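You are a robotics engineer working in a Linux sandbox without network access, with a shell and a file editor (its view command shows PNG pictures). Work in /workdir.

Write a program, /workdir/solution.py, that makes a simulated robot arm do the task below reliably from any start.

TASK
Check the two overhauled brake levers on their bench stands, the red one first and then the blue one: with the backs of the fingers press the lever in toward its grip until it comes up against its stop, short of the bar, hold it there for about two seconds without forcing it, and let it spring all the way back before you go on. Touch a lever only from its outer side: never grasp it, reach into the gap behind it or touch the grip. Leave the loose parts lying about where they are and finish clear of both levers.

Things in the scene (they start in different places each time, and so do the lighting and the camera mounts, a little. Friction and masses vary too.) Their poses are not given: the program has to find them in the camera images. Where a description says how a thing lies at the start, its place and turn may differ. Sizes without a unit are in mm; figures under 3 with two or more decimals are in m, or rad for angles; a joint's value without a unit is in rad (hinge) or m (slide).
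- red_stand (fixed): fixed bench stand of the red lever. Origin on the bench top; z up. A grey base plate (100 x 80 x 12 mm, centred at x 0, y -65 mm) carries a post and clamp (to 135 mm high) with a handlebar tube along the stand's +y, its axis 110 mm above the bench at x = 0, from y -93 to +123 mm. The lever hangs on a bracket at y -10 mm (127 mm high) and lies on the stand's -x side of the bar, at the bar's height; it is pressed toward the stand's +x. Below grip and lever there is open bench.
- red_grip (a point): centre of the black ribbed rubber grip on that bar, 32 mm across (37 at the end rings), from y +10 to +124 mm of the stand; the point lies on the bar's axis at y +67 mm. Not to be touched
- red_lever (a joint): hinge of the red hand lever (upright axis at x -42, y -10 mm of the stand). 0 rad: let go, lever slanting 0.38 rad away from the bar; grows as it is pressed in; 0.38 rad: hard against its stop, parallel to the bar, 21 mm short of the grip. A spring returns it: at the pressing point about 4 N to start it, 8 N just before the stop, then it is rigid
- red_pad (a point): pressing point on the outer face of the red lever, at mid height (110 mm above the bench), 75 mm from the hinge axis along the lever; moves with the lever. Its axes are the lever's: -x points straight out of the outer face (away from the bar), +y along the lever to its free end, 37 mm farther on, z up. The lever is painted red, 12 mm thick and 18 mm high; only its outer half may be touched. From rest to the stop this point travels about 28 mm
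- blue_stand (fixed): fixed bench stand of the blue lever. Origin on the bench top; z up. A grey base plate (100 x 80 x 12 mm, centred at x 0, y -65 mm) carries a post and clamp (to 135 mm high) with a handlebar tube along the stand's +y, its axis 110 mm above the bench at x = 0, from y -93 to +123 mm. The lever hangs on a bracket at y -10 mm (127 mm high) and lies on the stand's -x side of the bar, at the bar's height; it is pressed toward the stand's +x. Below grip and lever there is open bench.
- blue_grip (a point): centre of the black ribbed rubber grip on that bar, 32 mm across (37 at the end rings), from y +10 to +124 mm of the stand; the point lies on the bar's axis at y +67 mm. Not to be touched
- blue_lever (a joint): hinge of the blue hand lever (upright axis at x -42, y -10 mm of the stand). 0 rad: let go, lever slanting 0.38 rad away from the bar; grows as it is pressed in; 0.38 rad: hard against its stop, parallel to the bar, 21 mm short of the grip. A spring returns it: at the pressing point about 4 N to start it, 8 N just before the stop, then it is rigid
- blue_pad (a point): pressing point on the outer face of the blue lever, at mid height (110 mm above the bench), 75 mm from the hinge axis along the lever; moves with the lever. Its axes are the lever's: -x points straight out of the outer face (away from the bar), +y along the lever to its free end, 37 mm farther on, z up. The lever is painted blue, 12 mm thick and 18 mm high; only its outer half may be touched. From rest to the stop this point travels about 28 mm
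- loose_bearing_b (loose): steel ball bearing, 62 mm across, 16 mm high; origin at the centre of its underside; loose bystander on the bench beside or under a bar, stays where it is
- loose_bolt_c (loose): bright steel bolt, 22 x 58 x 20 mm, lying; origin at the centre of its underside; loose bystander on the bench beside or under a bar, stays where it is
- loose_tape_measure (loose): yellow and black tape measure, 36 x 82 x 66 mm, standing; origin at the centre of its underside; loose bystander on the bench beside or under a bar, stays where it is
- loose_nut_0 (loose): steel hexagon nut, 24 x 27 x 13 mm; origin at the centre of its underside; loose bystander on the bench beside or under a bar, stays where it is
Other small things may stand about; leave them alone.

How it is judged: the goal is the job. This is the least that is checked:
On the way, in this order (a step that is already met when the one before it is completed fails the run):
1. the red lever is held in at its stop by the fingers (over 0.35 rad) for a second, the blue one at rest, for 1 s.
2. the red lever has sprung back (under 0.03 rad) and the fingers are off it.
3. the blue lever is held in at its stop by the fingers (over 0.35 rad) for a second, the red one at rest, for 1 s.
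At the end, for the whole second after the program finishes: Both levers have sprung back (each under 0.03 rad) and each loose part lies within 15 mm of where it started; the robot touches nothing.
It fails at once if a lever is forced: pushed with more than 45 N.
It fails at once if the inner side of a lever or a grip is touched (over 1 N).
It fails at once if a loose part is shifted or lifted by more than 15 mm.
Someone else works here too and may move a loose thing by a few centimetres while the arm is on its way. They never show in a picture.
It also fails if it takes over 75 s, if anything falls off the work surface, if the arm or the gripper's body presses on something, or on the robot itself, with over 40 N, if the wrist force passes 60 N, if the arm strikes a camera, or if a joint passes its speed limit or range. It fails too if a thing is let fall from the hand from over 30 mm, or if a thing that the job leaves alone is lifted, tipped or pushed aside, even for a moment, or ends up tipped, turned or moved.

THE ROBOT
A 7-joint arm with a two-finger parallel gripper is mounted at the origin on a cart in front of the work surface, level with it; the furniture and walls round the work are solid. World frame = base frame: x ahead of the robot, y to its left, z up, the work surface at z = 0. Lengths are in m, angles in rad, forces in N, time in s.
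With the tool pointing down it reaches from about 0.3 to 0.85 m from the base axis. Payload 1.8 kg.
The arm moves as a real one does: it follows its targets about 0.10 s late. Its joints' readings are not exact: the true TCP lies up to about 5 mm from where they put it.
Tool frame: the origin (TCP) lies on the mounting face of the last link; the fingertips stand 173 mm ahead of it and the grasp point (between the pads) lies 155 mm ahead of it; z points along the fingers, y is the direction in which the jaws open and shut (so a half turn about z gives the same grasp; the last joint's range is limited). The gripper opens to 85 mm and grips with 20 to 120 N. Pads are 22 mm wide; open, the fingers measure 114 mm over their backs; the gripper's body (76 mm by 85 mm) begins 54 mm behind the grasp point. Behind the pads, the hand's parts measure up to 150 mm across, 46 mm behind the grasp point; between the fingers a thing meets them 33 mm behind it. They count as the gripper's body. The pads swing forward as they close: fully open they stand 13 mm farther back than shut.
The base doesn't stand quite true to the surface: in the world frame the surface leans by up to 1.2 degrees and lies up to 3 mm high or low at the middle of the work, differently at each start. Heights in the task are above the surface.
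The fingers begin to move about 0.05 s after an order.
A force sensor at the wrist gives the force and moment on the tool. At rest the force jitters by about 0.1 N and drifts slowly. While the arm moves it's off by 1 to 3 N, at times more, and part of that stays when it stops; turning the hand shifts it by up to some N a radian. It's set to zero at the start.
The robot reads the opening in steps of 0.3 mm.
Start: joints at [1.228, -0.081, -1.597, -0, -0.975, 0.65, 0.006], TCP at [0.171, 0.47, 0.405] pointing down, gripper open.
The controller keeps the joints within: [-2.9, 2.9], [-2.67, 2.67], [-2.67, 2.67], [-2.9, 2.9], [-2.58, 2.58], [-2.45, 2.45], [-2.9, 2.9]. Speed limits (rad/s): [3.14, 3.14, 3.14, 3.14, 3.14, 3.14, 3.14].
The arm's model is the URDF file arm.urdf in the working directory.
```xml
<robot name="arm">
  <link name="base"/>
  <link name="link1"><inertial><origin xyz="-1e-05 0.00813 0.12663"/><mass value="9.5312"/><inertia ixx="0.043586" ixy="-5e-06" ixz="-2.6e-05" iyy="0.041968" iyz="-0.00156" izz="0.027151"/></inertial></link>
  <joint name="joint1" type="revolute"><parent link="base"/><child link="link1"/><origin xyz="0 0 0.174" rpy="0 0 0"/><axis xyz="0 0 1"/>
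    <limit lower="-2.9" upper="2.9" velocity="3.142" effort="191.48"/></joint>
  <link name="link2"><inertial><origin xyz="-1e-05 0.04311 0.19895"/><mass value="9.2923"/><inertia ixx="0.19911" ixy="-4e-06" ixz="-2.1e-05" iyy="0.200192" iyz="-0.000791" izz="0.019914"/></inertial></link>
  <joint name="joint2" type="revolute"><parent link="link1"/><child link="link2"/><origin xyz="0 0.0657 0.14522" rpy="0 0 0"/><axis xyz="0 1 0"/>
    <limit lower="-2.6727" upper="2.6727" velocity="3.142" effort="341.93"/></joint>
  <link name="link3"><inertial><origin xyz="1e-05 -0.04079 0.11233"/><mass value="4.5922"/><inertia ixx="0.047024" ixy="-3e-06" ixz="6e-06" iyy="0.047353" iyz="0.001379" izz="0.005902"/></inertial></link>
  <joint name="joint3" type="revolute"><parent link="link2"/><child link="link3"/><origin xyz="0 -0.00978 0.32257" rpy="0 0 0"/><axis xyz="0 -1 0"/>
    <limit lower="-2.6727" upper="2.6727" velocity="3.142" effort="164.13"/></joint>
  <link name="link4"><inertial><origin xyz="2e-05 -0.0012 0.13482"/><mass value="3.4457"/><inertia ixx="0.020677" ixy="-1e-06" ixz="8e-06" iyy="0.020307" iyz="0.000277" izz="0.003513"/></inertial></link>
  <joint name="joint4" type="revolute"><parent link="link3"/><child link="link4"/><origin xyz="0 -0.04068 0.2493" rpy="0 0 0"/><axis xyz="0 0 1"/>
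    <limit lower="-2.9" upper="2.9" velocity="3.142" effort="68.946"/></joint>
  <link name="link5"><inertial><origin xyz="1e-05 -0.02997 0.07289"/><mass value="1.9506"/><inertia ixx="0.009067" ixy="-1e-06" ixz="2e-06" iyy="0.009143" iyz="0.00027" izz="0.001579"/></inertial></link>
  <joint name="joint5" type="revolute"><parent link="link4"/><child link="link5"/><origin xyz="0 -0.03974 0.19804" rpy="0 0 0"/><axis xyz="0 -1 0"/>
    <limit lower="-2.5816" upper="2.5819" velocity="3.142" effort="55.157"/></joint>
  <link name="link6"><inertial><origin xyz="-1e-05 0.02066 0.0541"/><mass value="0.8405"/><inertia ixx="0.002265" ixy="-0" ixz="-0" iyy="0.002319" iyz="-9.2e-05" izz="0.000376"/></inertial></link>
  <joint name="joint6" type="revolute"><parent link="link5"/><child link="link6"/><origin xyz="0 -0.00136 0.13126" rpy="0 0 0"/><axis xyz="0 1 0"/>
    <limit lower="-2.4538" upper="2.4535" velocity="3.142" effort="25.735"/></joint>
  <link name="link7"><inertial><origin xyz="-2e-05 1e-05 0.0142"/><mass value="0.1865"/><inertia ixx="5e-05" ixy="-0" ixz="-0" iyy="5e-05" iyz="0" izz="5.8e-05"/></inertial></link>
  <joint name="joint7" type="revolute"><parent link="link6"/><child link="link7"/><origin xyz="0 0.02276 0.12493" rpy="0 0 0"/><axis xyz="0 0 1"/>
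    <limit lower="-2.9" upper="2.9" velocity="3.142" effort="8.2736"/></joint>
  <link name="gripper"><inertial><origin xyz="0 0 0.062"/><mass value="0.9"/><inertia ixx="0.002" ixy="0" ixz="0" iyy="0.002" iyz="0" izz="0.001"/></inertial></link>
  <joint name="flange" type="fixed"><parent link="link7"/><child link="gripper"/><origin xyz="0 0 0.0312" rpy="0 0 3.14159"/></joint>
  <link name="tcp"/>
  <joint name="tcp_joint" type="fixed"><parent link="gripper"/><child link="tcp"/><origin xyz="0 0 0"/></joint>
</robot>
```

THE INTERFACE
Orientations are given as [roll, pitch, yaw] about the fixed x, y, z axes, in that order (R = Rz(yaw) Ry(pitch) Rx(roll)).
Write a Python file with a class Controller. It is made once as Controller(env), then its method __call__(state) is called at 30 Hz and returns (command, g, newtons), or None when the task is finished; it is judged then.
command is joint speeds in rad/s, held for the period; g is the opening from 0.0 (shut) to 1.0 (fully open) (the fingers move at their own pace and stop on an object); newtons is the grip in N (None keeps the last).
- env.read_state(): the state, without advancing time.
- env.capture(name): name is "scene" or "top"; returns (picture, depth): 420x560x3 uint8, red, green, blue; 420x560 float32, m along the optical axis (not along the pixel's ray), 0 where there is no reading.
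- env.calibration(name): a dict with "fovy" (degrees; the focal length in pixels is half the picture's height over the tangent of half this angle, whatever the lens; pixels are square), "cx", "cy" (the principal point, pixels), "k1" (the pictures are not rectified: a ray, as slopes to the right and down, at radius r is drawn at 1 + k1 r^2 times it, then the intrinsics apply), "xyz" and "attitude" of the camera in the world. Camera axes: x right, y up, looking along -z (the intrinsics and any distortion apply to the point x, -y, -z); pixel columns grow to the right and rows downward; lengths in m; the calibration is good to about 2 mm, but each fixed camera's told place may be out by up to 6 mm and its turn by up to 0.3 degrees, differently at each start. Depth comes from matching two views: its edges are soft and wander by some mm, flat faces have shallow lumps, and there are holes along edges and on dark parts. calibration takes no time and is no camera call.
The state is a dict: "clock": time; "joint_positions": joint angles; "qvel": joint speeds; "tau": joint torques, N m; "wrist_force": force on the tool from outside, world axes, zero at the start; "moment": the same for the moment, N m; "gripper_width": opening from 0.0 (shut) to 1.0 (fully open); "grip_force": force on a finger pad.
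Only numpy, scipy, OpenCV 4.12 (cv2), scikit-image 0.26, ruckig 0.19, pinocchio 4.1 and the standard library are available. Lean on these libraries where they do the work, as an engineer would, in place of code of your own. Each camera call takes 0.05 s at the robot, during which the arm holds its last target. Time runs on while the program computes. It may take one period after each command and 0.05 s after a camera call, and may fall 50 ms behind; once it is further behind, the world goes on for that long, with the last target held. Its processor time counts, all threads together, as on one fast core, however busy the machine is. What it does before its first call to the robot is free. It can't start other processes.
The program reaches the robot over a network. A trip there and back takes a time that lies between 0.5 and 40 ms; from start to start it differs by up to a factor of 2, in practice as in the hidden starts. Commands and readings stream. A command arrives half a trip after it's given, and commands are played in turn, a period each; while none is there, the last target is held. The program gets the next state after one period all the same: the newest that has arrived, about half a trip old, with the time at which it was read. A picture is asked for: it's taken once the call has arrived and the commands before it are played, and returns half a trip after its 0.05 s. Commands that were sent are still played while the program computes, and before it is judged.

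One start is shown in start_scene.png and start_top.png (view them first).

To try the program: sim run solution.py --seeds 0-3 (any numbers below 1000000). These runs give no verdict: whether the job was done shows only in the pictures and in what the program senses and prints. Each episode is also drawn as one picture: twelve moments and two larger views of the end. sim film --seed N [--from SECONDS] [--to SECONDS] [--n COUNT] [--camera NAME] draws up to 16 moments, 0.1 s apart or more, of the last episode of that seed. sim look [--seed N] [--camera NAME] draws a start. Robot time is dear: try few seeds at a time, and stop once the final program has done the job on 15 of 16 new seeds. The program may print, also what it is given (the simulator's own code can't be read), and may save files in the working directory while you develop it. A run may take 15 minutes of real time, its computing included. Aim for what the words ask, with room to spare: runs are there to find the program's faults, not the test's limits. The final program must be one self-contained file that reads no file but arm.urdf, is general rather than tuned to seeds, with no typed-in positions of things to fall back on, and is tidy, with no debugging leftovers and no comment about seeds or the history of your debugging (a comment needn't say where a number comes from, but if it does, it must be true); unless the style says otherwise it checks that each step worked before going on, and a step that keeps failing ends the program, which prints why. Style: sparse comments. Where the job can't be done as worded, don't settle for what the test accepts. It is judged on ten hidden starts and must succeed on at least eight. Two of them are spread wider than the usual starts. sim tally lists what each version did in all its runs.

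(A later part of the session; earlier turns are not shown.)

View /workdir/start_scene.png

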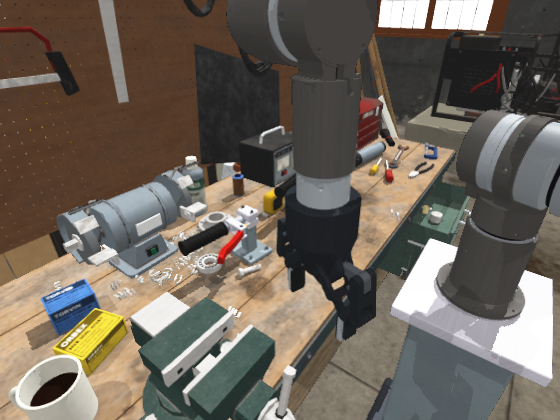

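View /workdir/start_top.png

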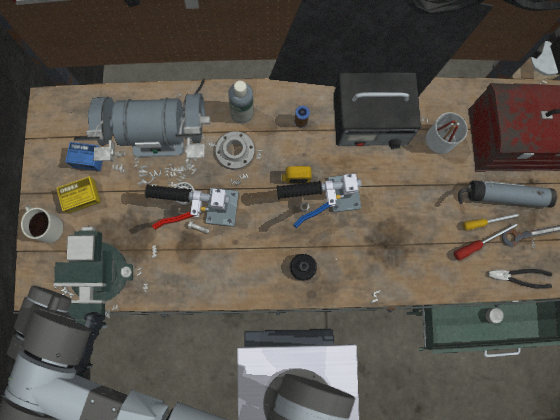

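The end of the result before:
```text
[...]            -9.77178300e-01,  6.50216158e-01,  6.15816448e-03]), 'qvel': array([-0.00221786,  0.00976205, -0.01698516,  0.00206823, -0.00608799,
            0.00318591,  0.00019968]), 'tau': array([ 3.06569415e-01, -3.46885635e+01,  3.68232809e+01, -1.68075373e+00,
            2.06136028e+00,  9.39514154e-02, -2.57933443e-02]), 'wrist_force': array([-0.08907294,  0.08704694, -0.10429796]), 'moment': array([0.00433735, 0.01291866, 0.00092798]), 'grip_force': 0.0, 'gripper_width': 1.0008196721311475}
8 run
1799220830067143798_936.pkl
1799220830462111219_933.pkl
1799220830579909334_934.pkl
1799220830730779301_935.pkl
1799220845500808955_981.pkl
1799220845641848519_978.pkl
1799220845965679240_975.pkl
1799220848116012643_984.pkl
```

```bash
cd /workdir; cat > v.py <<'E'
import pickle,glob,numpy as np,cv2
D=[pickle.load(open(f,'rb')) for f in sorted(glob.glob('data/*.pkl'))]
def grid(L,n): return np.vstack([np.hstack(L[i:i+n]) for i in range(0,len(L),n)])
cv2.imwrite('a.png',grid([d['top'][0][0][...,::-1] for d in D]+[D[0]['top'][0][0]*0],3))
cv2.imwrite('b.png',grid([d['scene'][0][0][...,::-1] for d in D]+[D[0]['top'][0][0]*0],3))
L=[]
for d in D[:3]:
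    im,z=d['top'][0]
    L.append(cv2.resize(im[140:280,110:410,::-1],None,fx=3,fy=3,interpolation=cv2.INTER_CUBIC))
    c=cv2.applyColorMap(np.clip((1.45-z)/0.25*255,0,255).astype('u1'),cv2.COLORMAP_TURBO); c[z==0]=0
    L.append(cv2.resize(c[140:280,110:410],None,fx=3,fy=3,interpolation=cv2.INTER_NEAREST))
cv2.imwrite('c.png',grid(L,2))
a,b=D[0]['top'][0][1],D[0]['top'][1][1]; m=(a>0)&(b>0); print(np.std((a-b)[m]),np.median(abs(a-b)[m]))
E
python v.py
```

View /workdir/a.png

View /workdir/b.png

View /workdir/c.png

```text
0.0071617886 0.003251791
```

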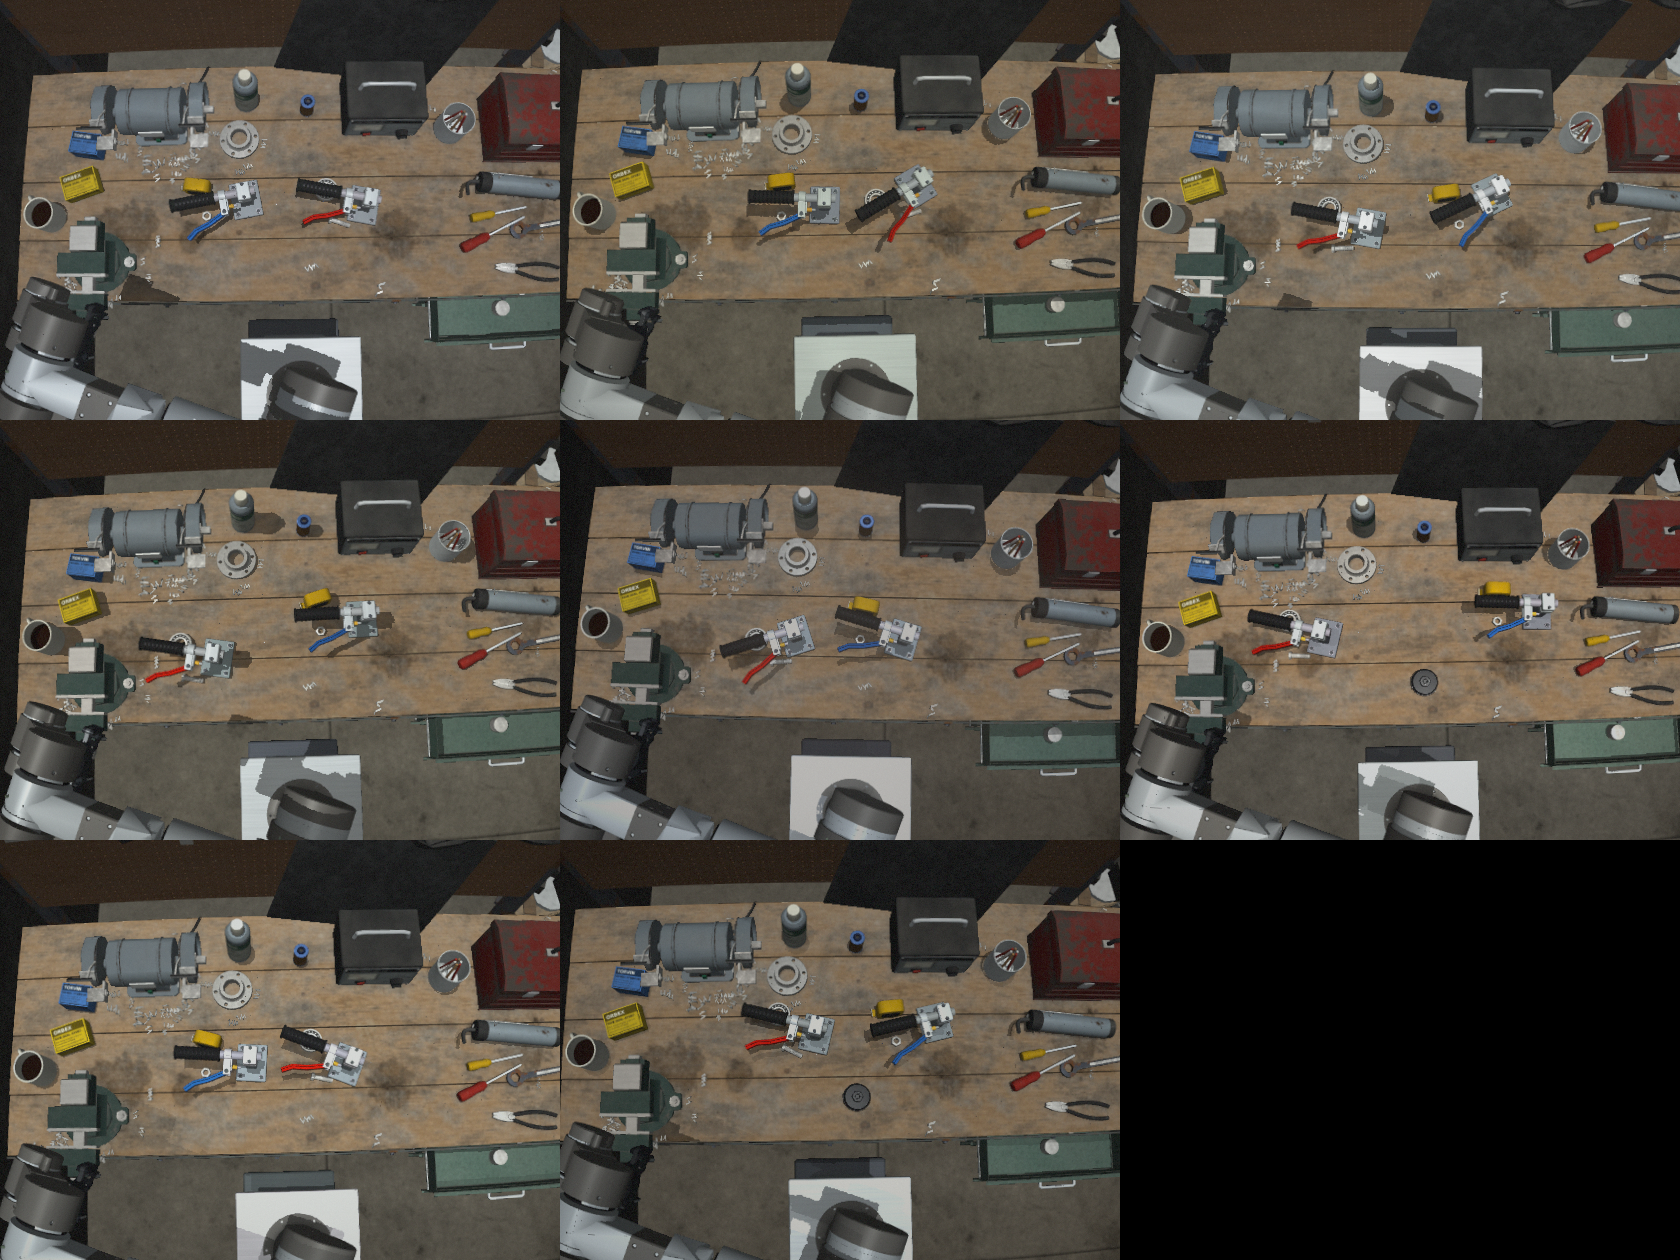

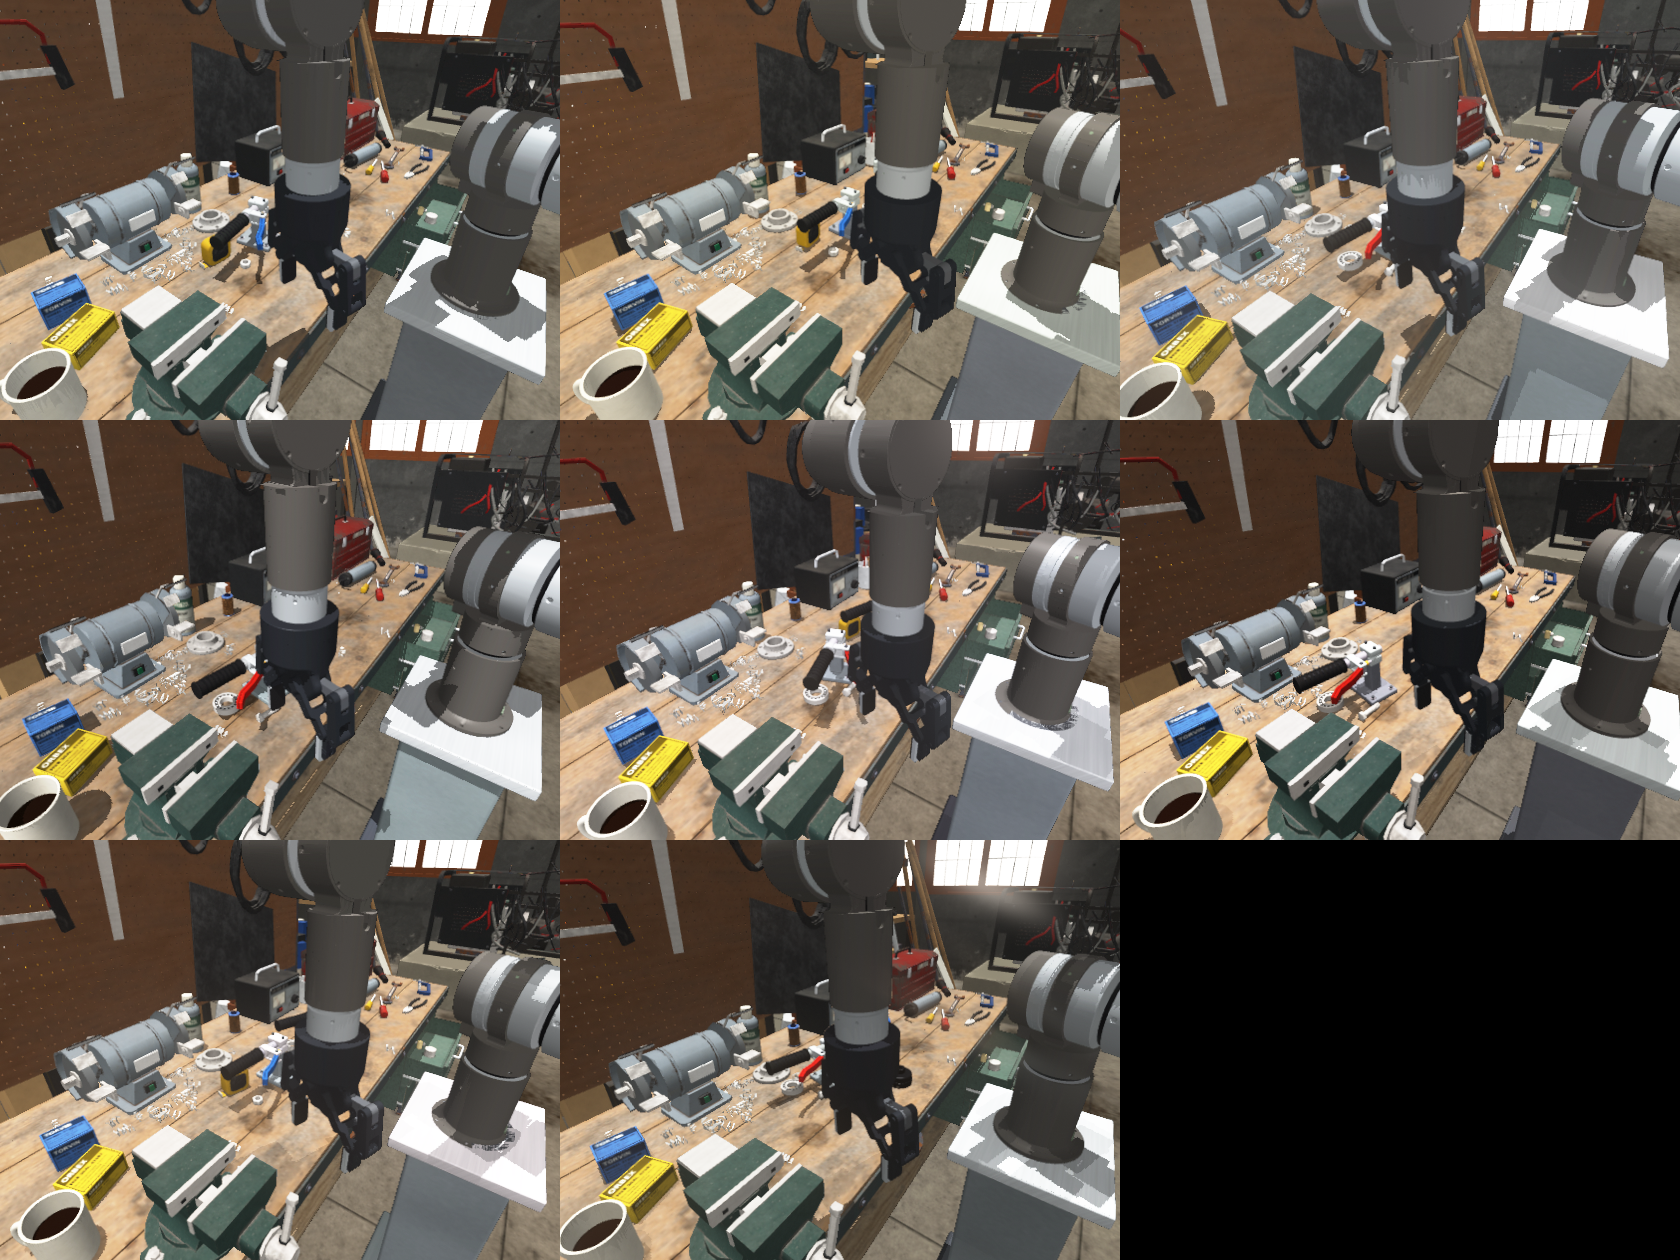

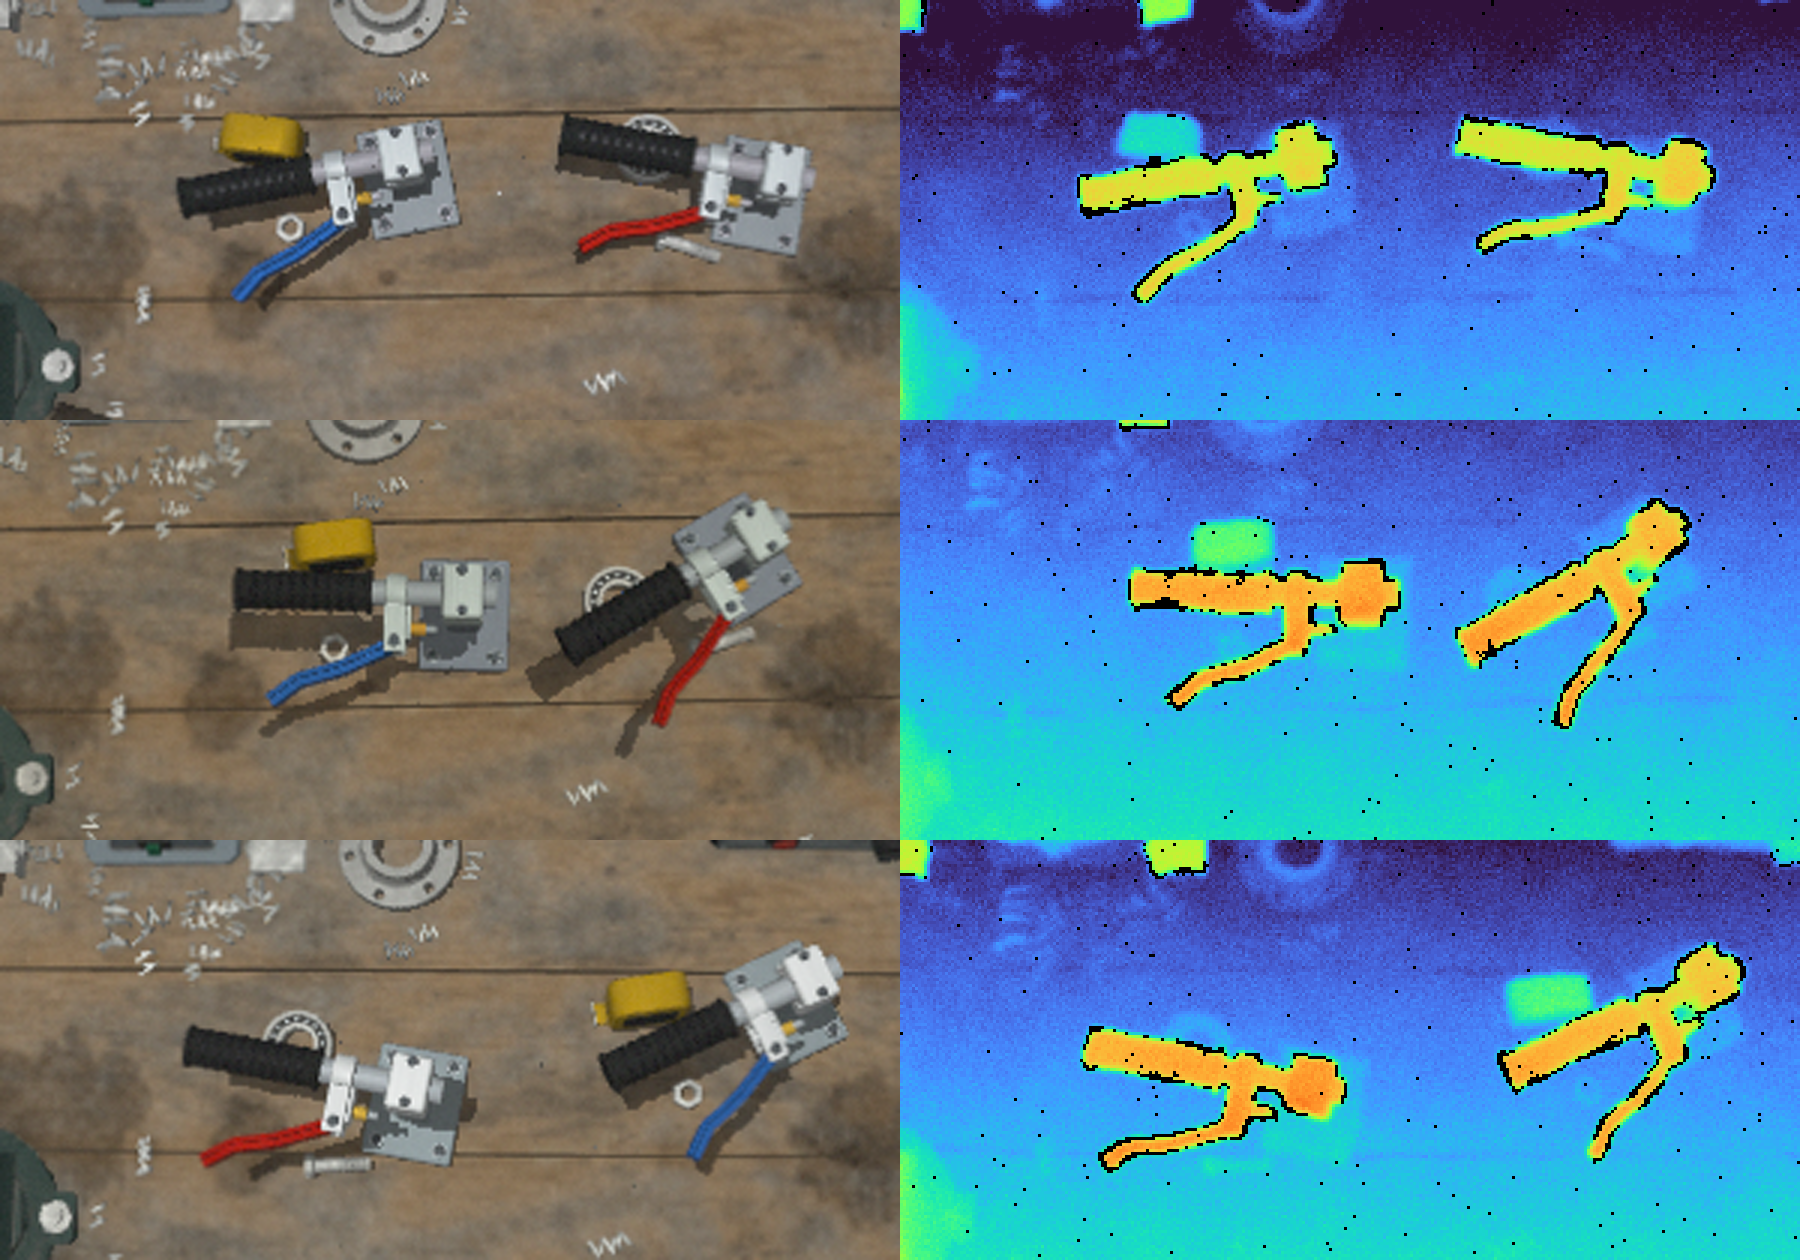

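```bash
cd /workdir; cat > p.py <<'E'
import pickle,glob,numpy as np,cv2
from scipy.spatial.transform import Rotation as Rot
from scipy.optimize import least_squares
from scipy import ndimage as ndi
D=[pickle.load(open(f,'rb')) for f in sorted(glob.glob('data/*.pkl'))]
def grid(L,n): return np.vstack([np.hstack(L[i:i+n]) for i in range(0,len(L),n)])
def cloud(d,n):
    c=d[n+'_cal']; f=210/np.tan(np.radians(c['fovy'])/2)
    K=np.array([[f,0,c['cx']],[0,f,c['cy']],[0,0,1]]); dist=np.array([c['k1'],0,0,0])
    uv=np.dstack(np.meshgrid(np.arange(560.),np.arange(420.))).reshape(-1,1,2)
    s=cv2.undistortPointsIter(uv,K,dist,None,None,(3,30,1e-6)).reshape(420,560,2)
    R=Rot.from_euler('xyz',c['attitude']).as_matrix()@np.diag([1,-1,-1])
    rays=np.dstack([s,np.ones((420,560))])@R.T
    Z=np.array([z for _,z in d[n]]); z=Z.sum(0)/np.maximum((Z>0).sum(0),1); z[z==0]=np.nan
    return np.mean([i for i,_ in d[n]],0),c['xyz']+rays*z[...,None],rays,c['xyz'],K,dist,R
if __name__=='__main__':
  L=[];H=[]
  for d in D:
    for n in('scene','top'):
        im,P,rays,o,K,dist,R=cloud(d,n)
        m=(abs(P[...,2])<.03)&(P[...,0]>.3)&(P[...,0]<.7)&(abs(P[...,1])<.4)
        p=P[m][::5]; A=np.c_[p[:,0]-.5,p[:,1],np.ones(len(p))]
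        r=least_squares(lambda w:A@w-p[:,2],np.zeros(3),loss='cauchy',f_scale=.002); w=r.x
        print(n,np.round([np.degrees(w[0]),np.degrees(w[1]),w[2]*1e3,np.median(abs(r.fun))*1e3],2),end=' ')
    h=P[...,2]-((P[...,0]-.5)*w[0]+P[...,1]*w[1]+w[2])
    for ch in(0,2):
        oth=np.delete(im,ch,2).max(2); s=(im[...,ch]-oth)/(im[...,ch]+10)
        m=(s>.3)&(h>.09)&(h<.135)
        lab,k=ndi.label(m,np.ones((3,3)))
        for i in range(1,k+1):
            mm=lab==i
            if mm.sum()>30: print('\n   ',ch,mm.sum(),P[mm].mean(0).round(3),np.median(h[mm]).round(4),np.median(im[mm],0).round(),np.median(s[mm]).round(2),end='')
    print()
    c=cv2.applyColorMap(np.clip(np.nan_to_num(h)/0.25*255,0,255).astype('u1'),cv2.COLORMAP_TURBO); H.append(c)
    print('  front obj h',np.nanmax(np.where((P[...,0]>.28)&(P[...,0]<.37)&(abs(P[...,1])<.2),ndi.median_filter(np.nan_to_num(h),3),0)), 'vise',np.nanmax(np.where((P[...,0]>.28)&(P[...,0]<.45)&(abs(P[...,1]-.5)<.15),ndi.median_filter(np.nan_to_num(h),3),0)))
  cv2.imwrite('a.png',grid(H[4:],2))
E
python p.py
```

View /workdir/a.png

```text
scene [1.57 0.05 1.22 0.85] top [ 1.06  0.14 -3.14  1.65] 
    0 380 [ 0.719 -0.535  0.11 ] 0.1101 [55. 25. 23.] 0.47
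    0 84 [ 0.624 -0.679  0.112] 0.1177 [56. 28. 25.] 0.43
    0 34 [ 0.622 -0.605  0.095] 0.0967 [53. 30. 29.] 0.34
    0 179 [ 0.457 -0.063  0.105] 0.1118 [166.  33.  25.] 0.75
    2 166 [0.434 0.233 0.107] 0.1125 [ 41.  88. 153.] 0.4
  front obj h 0.006145449246407128 vise 0.3743724818655962
scene [-0.71  0.05 -5.64  0.82] top [-0.97  0.15 -4.28  1.58] 
    0 366 [ 0.717 -0.523  0.101] 0.1094 [50. 22. 20.] 0.46
    0 166 [ 0.622 -0.646  0.101] 0.1056 [50. 26. 23.] 0.39
    0 161 [ 0.427 -0.107  0.106] 0.112 [142.  30.  21.] 0.73
    2 159 [0.431 0.192 0.108] 0.1133 [ 43.  90. 147.] 0.37
  front obj h 0.008387098228013083 vise 0.1602162546217259
scene [-0.09  0.79  0.59  0.93] top [-0.03  0.72  1.63  1.58] 
    0 396 [ 0.724 -0.534  0.105] 0.1087 [66. 30. 27.] 0.48
    0 93 [ 0.625 -0.655  0.101] 0.1025 [62. 33. 31.] 0.39
    0 188 [0.416 0.259 0.114] 0.1118 [158.  33.  25.] 0.75
    2 156 [ 0.449 -0.126  0.109] 0.1113 [ 42.  88. 146.] 0.38
  front obj h 0.007295829732390527 vise 0.5703807602699644
scene [ 0.4   1.   -8.45  1.04] top [0.37 1.01 1.25 1.62] 
    0 381 [ 0.721 -0.53   0.105] 0.1109 [66. 27. 24.] 0.51
    0 114 [ 0.628 -0.681  0.103] 0.1168 [51. 25. 23.] 0.43
    0 167 [0.373 0.337 0.116] 0.1126 [170.  30.  18.] 0.78
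    2 148 [ 0.45  -0.076  0.11 ] 0.1135 [ 39.  80. 136.] 0.39
  front obj h 0.009924408712212883 vise 0.5626391323114657
scene [-0.48  0.1   6.03  0.94] top [-0.75  0.1   2.45  1.68] 
    0 290 [ 0.727 -0.533  0.109] 0.11 [46. 24. 21.] 0.39
    0 85 [ 0.63  -0.679  0.114] 0.1158 [45. 24. 21.] 0.38
    0 168 [0.375 0.233 0.115] 0.1126 [143.  39.  32.] 0.68
    2 149 [ 0.433 -0.012  0.115] 0.1142 [ 50.  77. 125.] 0.36
  front obj h 0.0062540820355697704 vise 0.422525120867644
scene [ 0.04  0.83 -0.94  0.99] top [-0.03  0.99 -7.31  1.69] 
    0 350 [ 0.716 -0.532  0.094] 0.1091 [40. 18. 17.] 0.43
    0 111 [ 0.622 -0.693  0.095] 0.116 [47. 23. 20.] 0.42
    0 170 [0.446 0.37  0.108] 0.1115 [150.  27.  18.] 0.77
    2 150 [ 0.488 -0.232  0.098] 0.1117 [ 44.  98. 170.] 0.4
  front obj h 0.04789250975074324 vise 0.5267813258502029
scene [-0.58 -0.31  4.42  0.84] top [-0.72 -0.18 -2.5   1.67] 
    0 379 [ 0.712 -0.529  0.107] 0.1097 [48. 21. 19.] 0.47
    0 89 [ 0.618 -0.682  0.114] 0.1157 [51. 24. 22.] 0.44
    0 36 [ 0.616 -0.588  0.095] 0.0963 [51. 28. 26.] 0.37
    0 182 [ 0.453 -0.019  0.108] 0.1133 [193.  32.  18.] 0.79
    2 180 [0.427 0.229 0.108] 0.1136 [ 45. 103. 171.] 0.38
  front obj h 0.008218330428812528 vise 0.15949634809300683
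scene [ 0.64  0.9  -2.33  0.87] top [0.9  1.02 2.96 1.57] 
    0 351 [ 0.718 -0.531  0.106] 0.1077 [41. 19. 17.] 0.44
    0 111 [ 0.628 -0.686  0.107] 0.1154 [43. 21. 20.] 0.39
    0 218 [0.492 0.204 0.115] 0.1114 [159.  26.  18.] 0.78
    2 148 [ 0.471 -0.15   0.108] 0.1107 [ 37.  81. 138.] 0.39
  front obj h 0.04777483354630301 vise 0.44675020311150626
```

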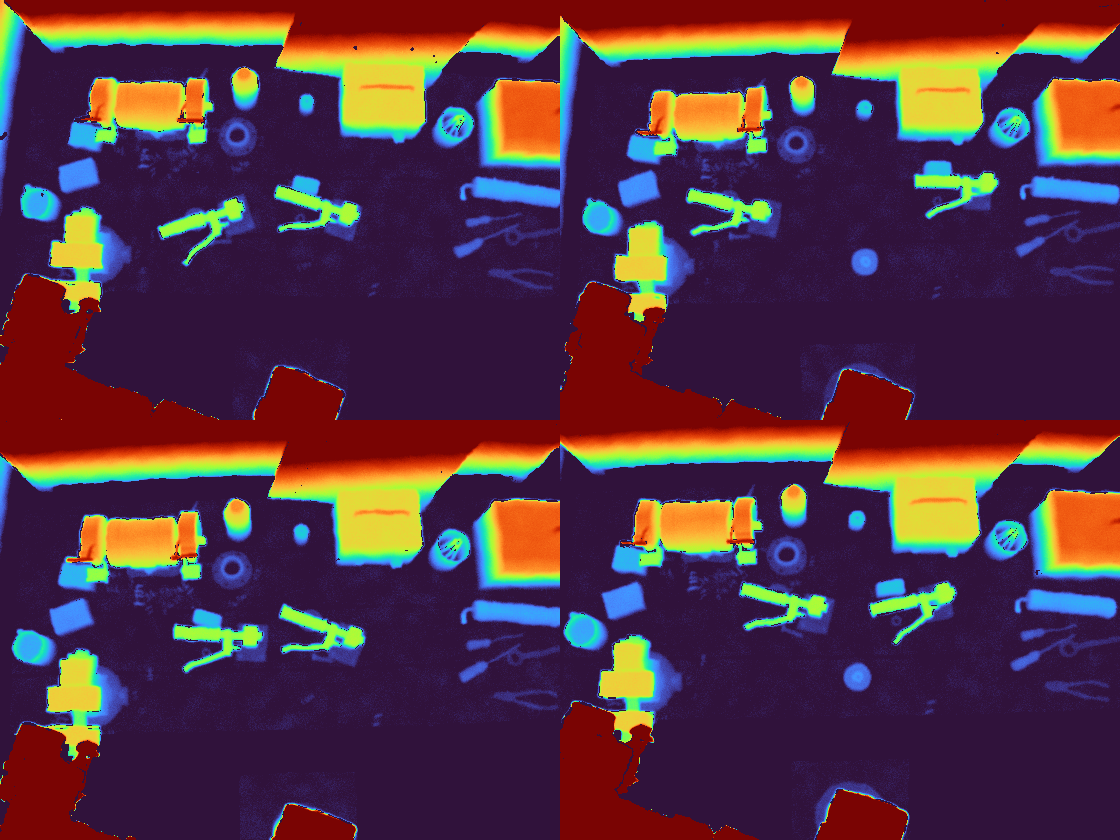

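```bash
cd /workdir; cat > solution.py <<'E'
"""Press the red and then the blue brake lever to its stop with the back of a finger."""
from dataclasses import dataclass

import cv2
import numpy as np
import pinocchio as pin
from ruckig import InputParameter, Ruckig, Trajectory
from scipy import ndimage
from scipy.optimize import least_squares, minimize
from scipy.spatial.transform import Rotation

DT = 1 / 30

# Stand and lever, in the stand's frame.
HINGE = np.array([-0.042, -0.010])
SWING = 0.38
BAR_HEIGHT = 0.110
LEVER_HALF = 0.006
LEVER_LINE = np.array([[0, 0.012], [0, 0.035], [0, 0.060], [0, 0.085], [-0.010, 0.110]])
CHANNEL = {"red": 0, "blue": 2}
WORK_MIDDLE = np.array([0.5, 0.0])


class Failure(Exception):
    pass


def turn(angle):
    c, s = np.cos(angle), np.sin(angle)
    return np.array([[c, -s], [s, c]])


def lattice(xs, ys):
    return np.dstack(np.meshgrid(xs, ys)).reshape(-1, 2)


@dataclass
class Stand:
    xy: np.ndarray
    yaw: float

    def world(self, points):
        return self.xy + np.asarray(points) @ turn(self.yaw).T

    def lever(self, points, angle=0.0):
        """World place of points of the lever's frame when it is pressed in by angle."""
        return self.world(HINGE + np.asarray(points) @ turn(SWING - angle).T)


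class Camera:
    def __init__(self, env, name):
        self.env, self.name = env, name
        cal = env.calibration(name)
        self.focal = 210 / np.tan(np.radians(cal["fovy"]) / 2)
        self.centre = np.array([cal["cx"], cal["cy"]])
        self.k1 = cal["k1"]
        self.origin = np.asarray(cal["xyz"])
        self.axes = Rotation.from_euler("xyz", cal["attitude"]).as_matrix() * [1, -1, -1]
        matrix = np.array([[self.focal, 0, cal["cx"]], [0, self.focal, cal["cy"]], [0, 0, 1]])
        pixels = lattice(np.arange(560.0), np.arange(420.0))[:, None]
        slopes = cv2.undistortPoints(pixels, matrix, np.array([self.k1, 0, 0, 0]))
        self.rays = np.dstack([slopes.reshape(420, 560, 2), np.ones((420, 560))]) @ self.axes.T

    def project(self, points):
        local = (points - self.origin) @ self.axes
        slopes = local[:, :2] / local[:, 2:]
        bend = 1 + self.k1 * (slopes**2).sum(1, keepdims=True)
        return self.centre + self.focal * slopes * bend

    def shoot(self, count):
        """Mean picture and world points (NaN without a reading) of several captures."""
        pictures, depths = map(np.array, zip(*[self.env.capture(self.name) for _ in range(count)]))
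        readings = (depths > 0).sum(0)
        depth = np.where(readings, depths.sum(0) / np.maximum(readings, 1), np.nan)
        return pictures.mean(0), self.origin + self.rays * depth[..., None]


def bench_height(plane, xy):
    return (np.asarray(xy) - WORK_MIDDLE) @ plane[:2] + plane[2]


def fit_bench(cloud):
    """Two slopes of the bench and its height at the middle of the work."""
    points = cloud[::4, ::4].reshape(-1, 3)
    points = points[(np.abs(points - [*WORK_MIDDLE, 0]) < [0.2, 0.45, 0.03]).all(1)]
    if len(points) < 200:
        raise Failure("the bench is not in view")
    return least_squares(lambda plane: bench_height(plane, points[:, :2]) - points[:, 2],
                         np.zeros(3), loss="cauchy", f_scale=0.002).x


class Survey:
    """One look at the bench, and the stands found in it."""

    def __init__(self, camera, count):
        self.camera = camera
        self.picture, self.cloud = camera.shoot(count)
        self.plane = fit_bench(self.cloud)
        self.height = self.cloud[..., 2] - bench_height(self.plane, self.cloud[..., :2])
        holes = np.isnan(self.height)
        known = np.where(holes, 0, self.height)
        self.height = np.where(holes, ndimage.maximum_filter(known, 3), known)
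        self.raised = (self.height > 0.085) & (self.height < 0.150)

    def paint(self, colour):
        own = self.picture[..., CHANNEL[colour]]
        rest = np.delete(self.picture, CHANNEL[colour], 2).max(2)
        purity = (own - rest) / (own + 10)
        return (purity > (0.45 if colour == "red" else 0.2)) & (self.height > 0.06) & (self.height < 0.15)

    def sample(self, image, xy, height):
        pixels = self.camera.project(np.c_[xy, bench_height(self.plane, xy) + height])
        return ndimage.map_coordinates(image, pixels.T[::-1], order=1)

    def lever_match(self, paint, stand, angle=0.0):
        line = np.vstack([np.linspace(a, b, 5) for a, b in zip(LEVER_LINE, LEVER_LINE[1:])])
        return self.sample(paint, stand.lever(line, angle), BAR_HEIGHT + 0.004).mean()

    def find_stand(self, colour):
        mask = self.paint(colour)
        paint = ndimage.gaussian_filter(mask.astype(float), 1.0)
        raised = ndimage.gaussian_filter(self.raised.astype(float), 1.0)
        solid = np.vstack([lattice([-0.012, 0, 0.012], np.linspace(0.015, 0.120, 8)),
                           lattice([-0.012, 0, 0.012], [-0.075, -0.055]),
                           lattice([-0.042, -0.025, 0], [-0.010])])
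        empty = np.vstack([lattice([-0.022, 0.022], np.linspace(0.015, 0.120, 8)),
                           lattice([-0.012, -0.004, 0.004, 0.012], [0.130]),
                           lattice([-0.008, 0, 0.008], [-0.099])])

        def scores(stand):
            return (self.lever_match(paint, stand),
                    self.sample(raised, stand.world(solid), BAR_HEIGHT + 0.004).mean()
                    - self.sample(raised, stand.world(empty), BAR_HEIGHT + 0.004).mean())

        def place(centre, yaw):
            return Stand(centre - Stand(np.zeros(2), yaw).lever([0, 0.06]), yaw)

        labels, count = ndimage.label(ndimage.binary_dilation(mask), np.ones((3, 3)))
        guesses = []
        for label in 1 + np.flatnonzero(np.bincount(labels[mask], minlength=count + 1)[1:] > 40):
            centre = np.nanmean(self.cloud[mask & (labels == label)], 0)[:2]
            guesses += [place(centre, yaw) for yaw in np.arange(-np.pi, np.pi, 0.08)]
        if not guesses:
            raise Failure(f"no {colour} lever in view")
        guess = max(guesses, key=lambda stand: min(scores(stand)))
        start = np.r_[guess.xy, guess.yaw]
        best = minimize(lambda p: -sum(scores(Stand(p[:2], p[2]))), start, method="Nelder-Mead",
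                        options={"initial_simplex": start + np.vstack([np.zeros(3), np.diag([0.004, 0.004, 0.04])]),
                                 "xatol": 3e-4, "fatol": 1e-3}).x
        stand = Stand(best[:2], best[2])
        self.sc = scores(stand)
        if min(scores(stand)) < 0.5:
            raise Failure(f"nothing in view has the shape of the {colour} stand")
        return stand
E
cat > t.py <<'E'
import pickle,glob,time,itertools
from solution import *
D=[pickle.load(open(f,'rb')) for f in sorted(glob.glob('data/*.pkl'))]
def grid(L,n): return np.vstack([np.hstack(L[i:i+n]) for i in range(0,len(L),n)])
class Env:
    def __init__(s,d): s.d=d; s.it={n:itertools.cycle(d[n]) for n in('top','scene')}
    def calibration(s,n): return s.d[n+'_cal']
    def capture(s,n): return next(s.it[n])
L=[]
for d in D:
    t=time.time(); S=Survey(Camera(Env(d),'top'),3)
    for c in CHANNEL:
        st=S.find_stand(c); print(c,st.xy.round(3),round(st.yaw,2),np.round(S.sc,2),st.lever([-.006,.075]).round(3),round(time.time()-t,2))
        g=lattice(np.arange(-.12,.04,.0005),np.arange(-.11,.14,.0005))
        im=np.dstack([S.sample(S.picture[...,k],st.world(g),.114).reshape(500,320) for k in(2,1,0)]).astype('u1'); L.append(im)
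def draw(im):
    im=im.copy(); s=Stand(np.zeros(2),0.); px=lambda p:((np.array(p)-[-.12,-.11])/.0005).astype('i4')
    cv2.polylines(im,[px(s.lever(LEVER_LINE))],False,(0,255,0)); cv2.rectangle(im,px([-.016,.01]),px([.016,.124]),(0,255,0)); cv2.circle(im,px(HINGE),3,(0,255,255)); cv2.circle(im,px(s.lever([-.006,.075])),3,(0,255,255)); return im
M=[np.mean([l for l in L[k::2]],0).astype('u1') for k in(0,1)]
cv2.imwrite('a.png',grid([draw(l) for l in (M+L)[:12]],6))
E
python t.py
```

View /workdir/a.png

```text
red [ 0.512 -0.121] -0.21 [0.95 0.89] [ 0.45  -0.049] 0.21
blue [0.506 0.199] 0.16 [0.95 0.9 ] [0.423 0.244] 0.44
red [ 0.507 -0.113] 0.51 [0.91 0.89] [ 0.413 -0.1  ] 0.21
blue [0.495 0.144] -0.04 [0.93 0.88] [0.422 0.205] 0.41
red [0.474 0.204] -0.19 [0.93 0.9 ] [0.41  0.274] 0.19
blue [ 0.526 -0.137] 0.43 [0.93 0.89] [ 0.433 -0.116] 0.38
red [0.431 0.281] -0.17 [0.93 0.89] [0.366 0.35 ] 0.18
blue [ 0.516 -0.119] 0.02 [0.92 0.89] [ 0.44  -0.063] 0.38
red [0.448 0.216] 0.34 [0.91 0.88] [0.358 0.246] 0.17
blue [ 0.484 -0.075] -0.3 [0.93 0.89] [0.429 0.002] 0.38
red [0.5   0.308] -0.25 [0.88 0.81] [0.441 0.382] 0.18
blue [ 0.551 -0.28 ] -0.05 [0.93 0.9 ] [ 0.479 -0.219] 0.37
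red [ 0.496 -0.084] -0.41 [0.95 0.9 ] [ 0.45  -0.001] 0.18
blue [0.489 0.175] -0.1 [0.96 0.92] [0.42 0.24] 0.38
red [0.544 0.144] -0.26 [0.94 0.88] [0.486 0.219] 0.16
blue [ 0.544 -0.179] 0.21 [0.93 0.86] [ 0.458 -0.138] 0.36
```

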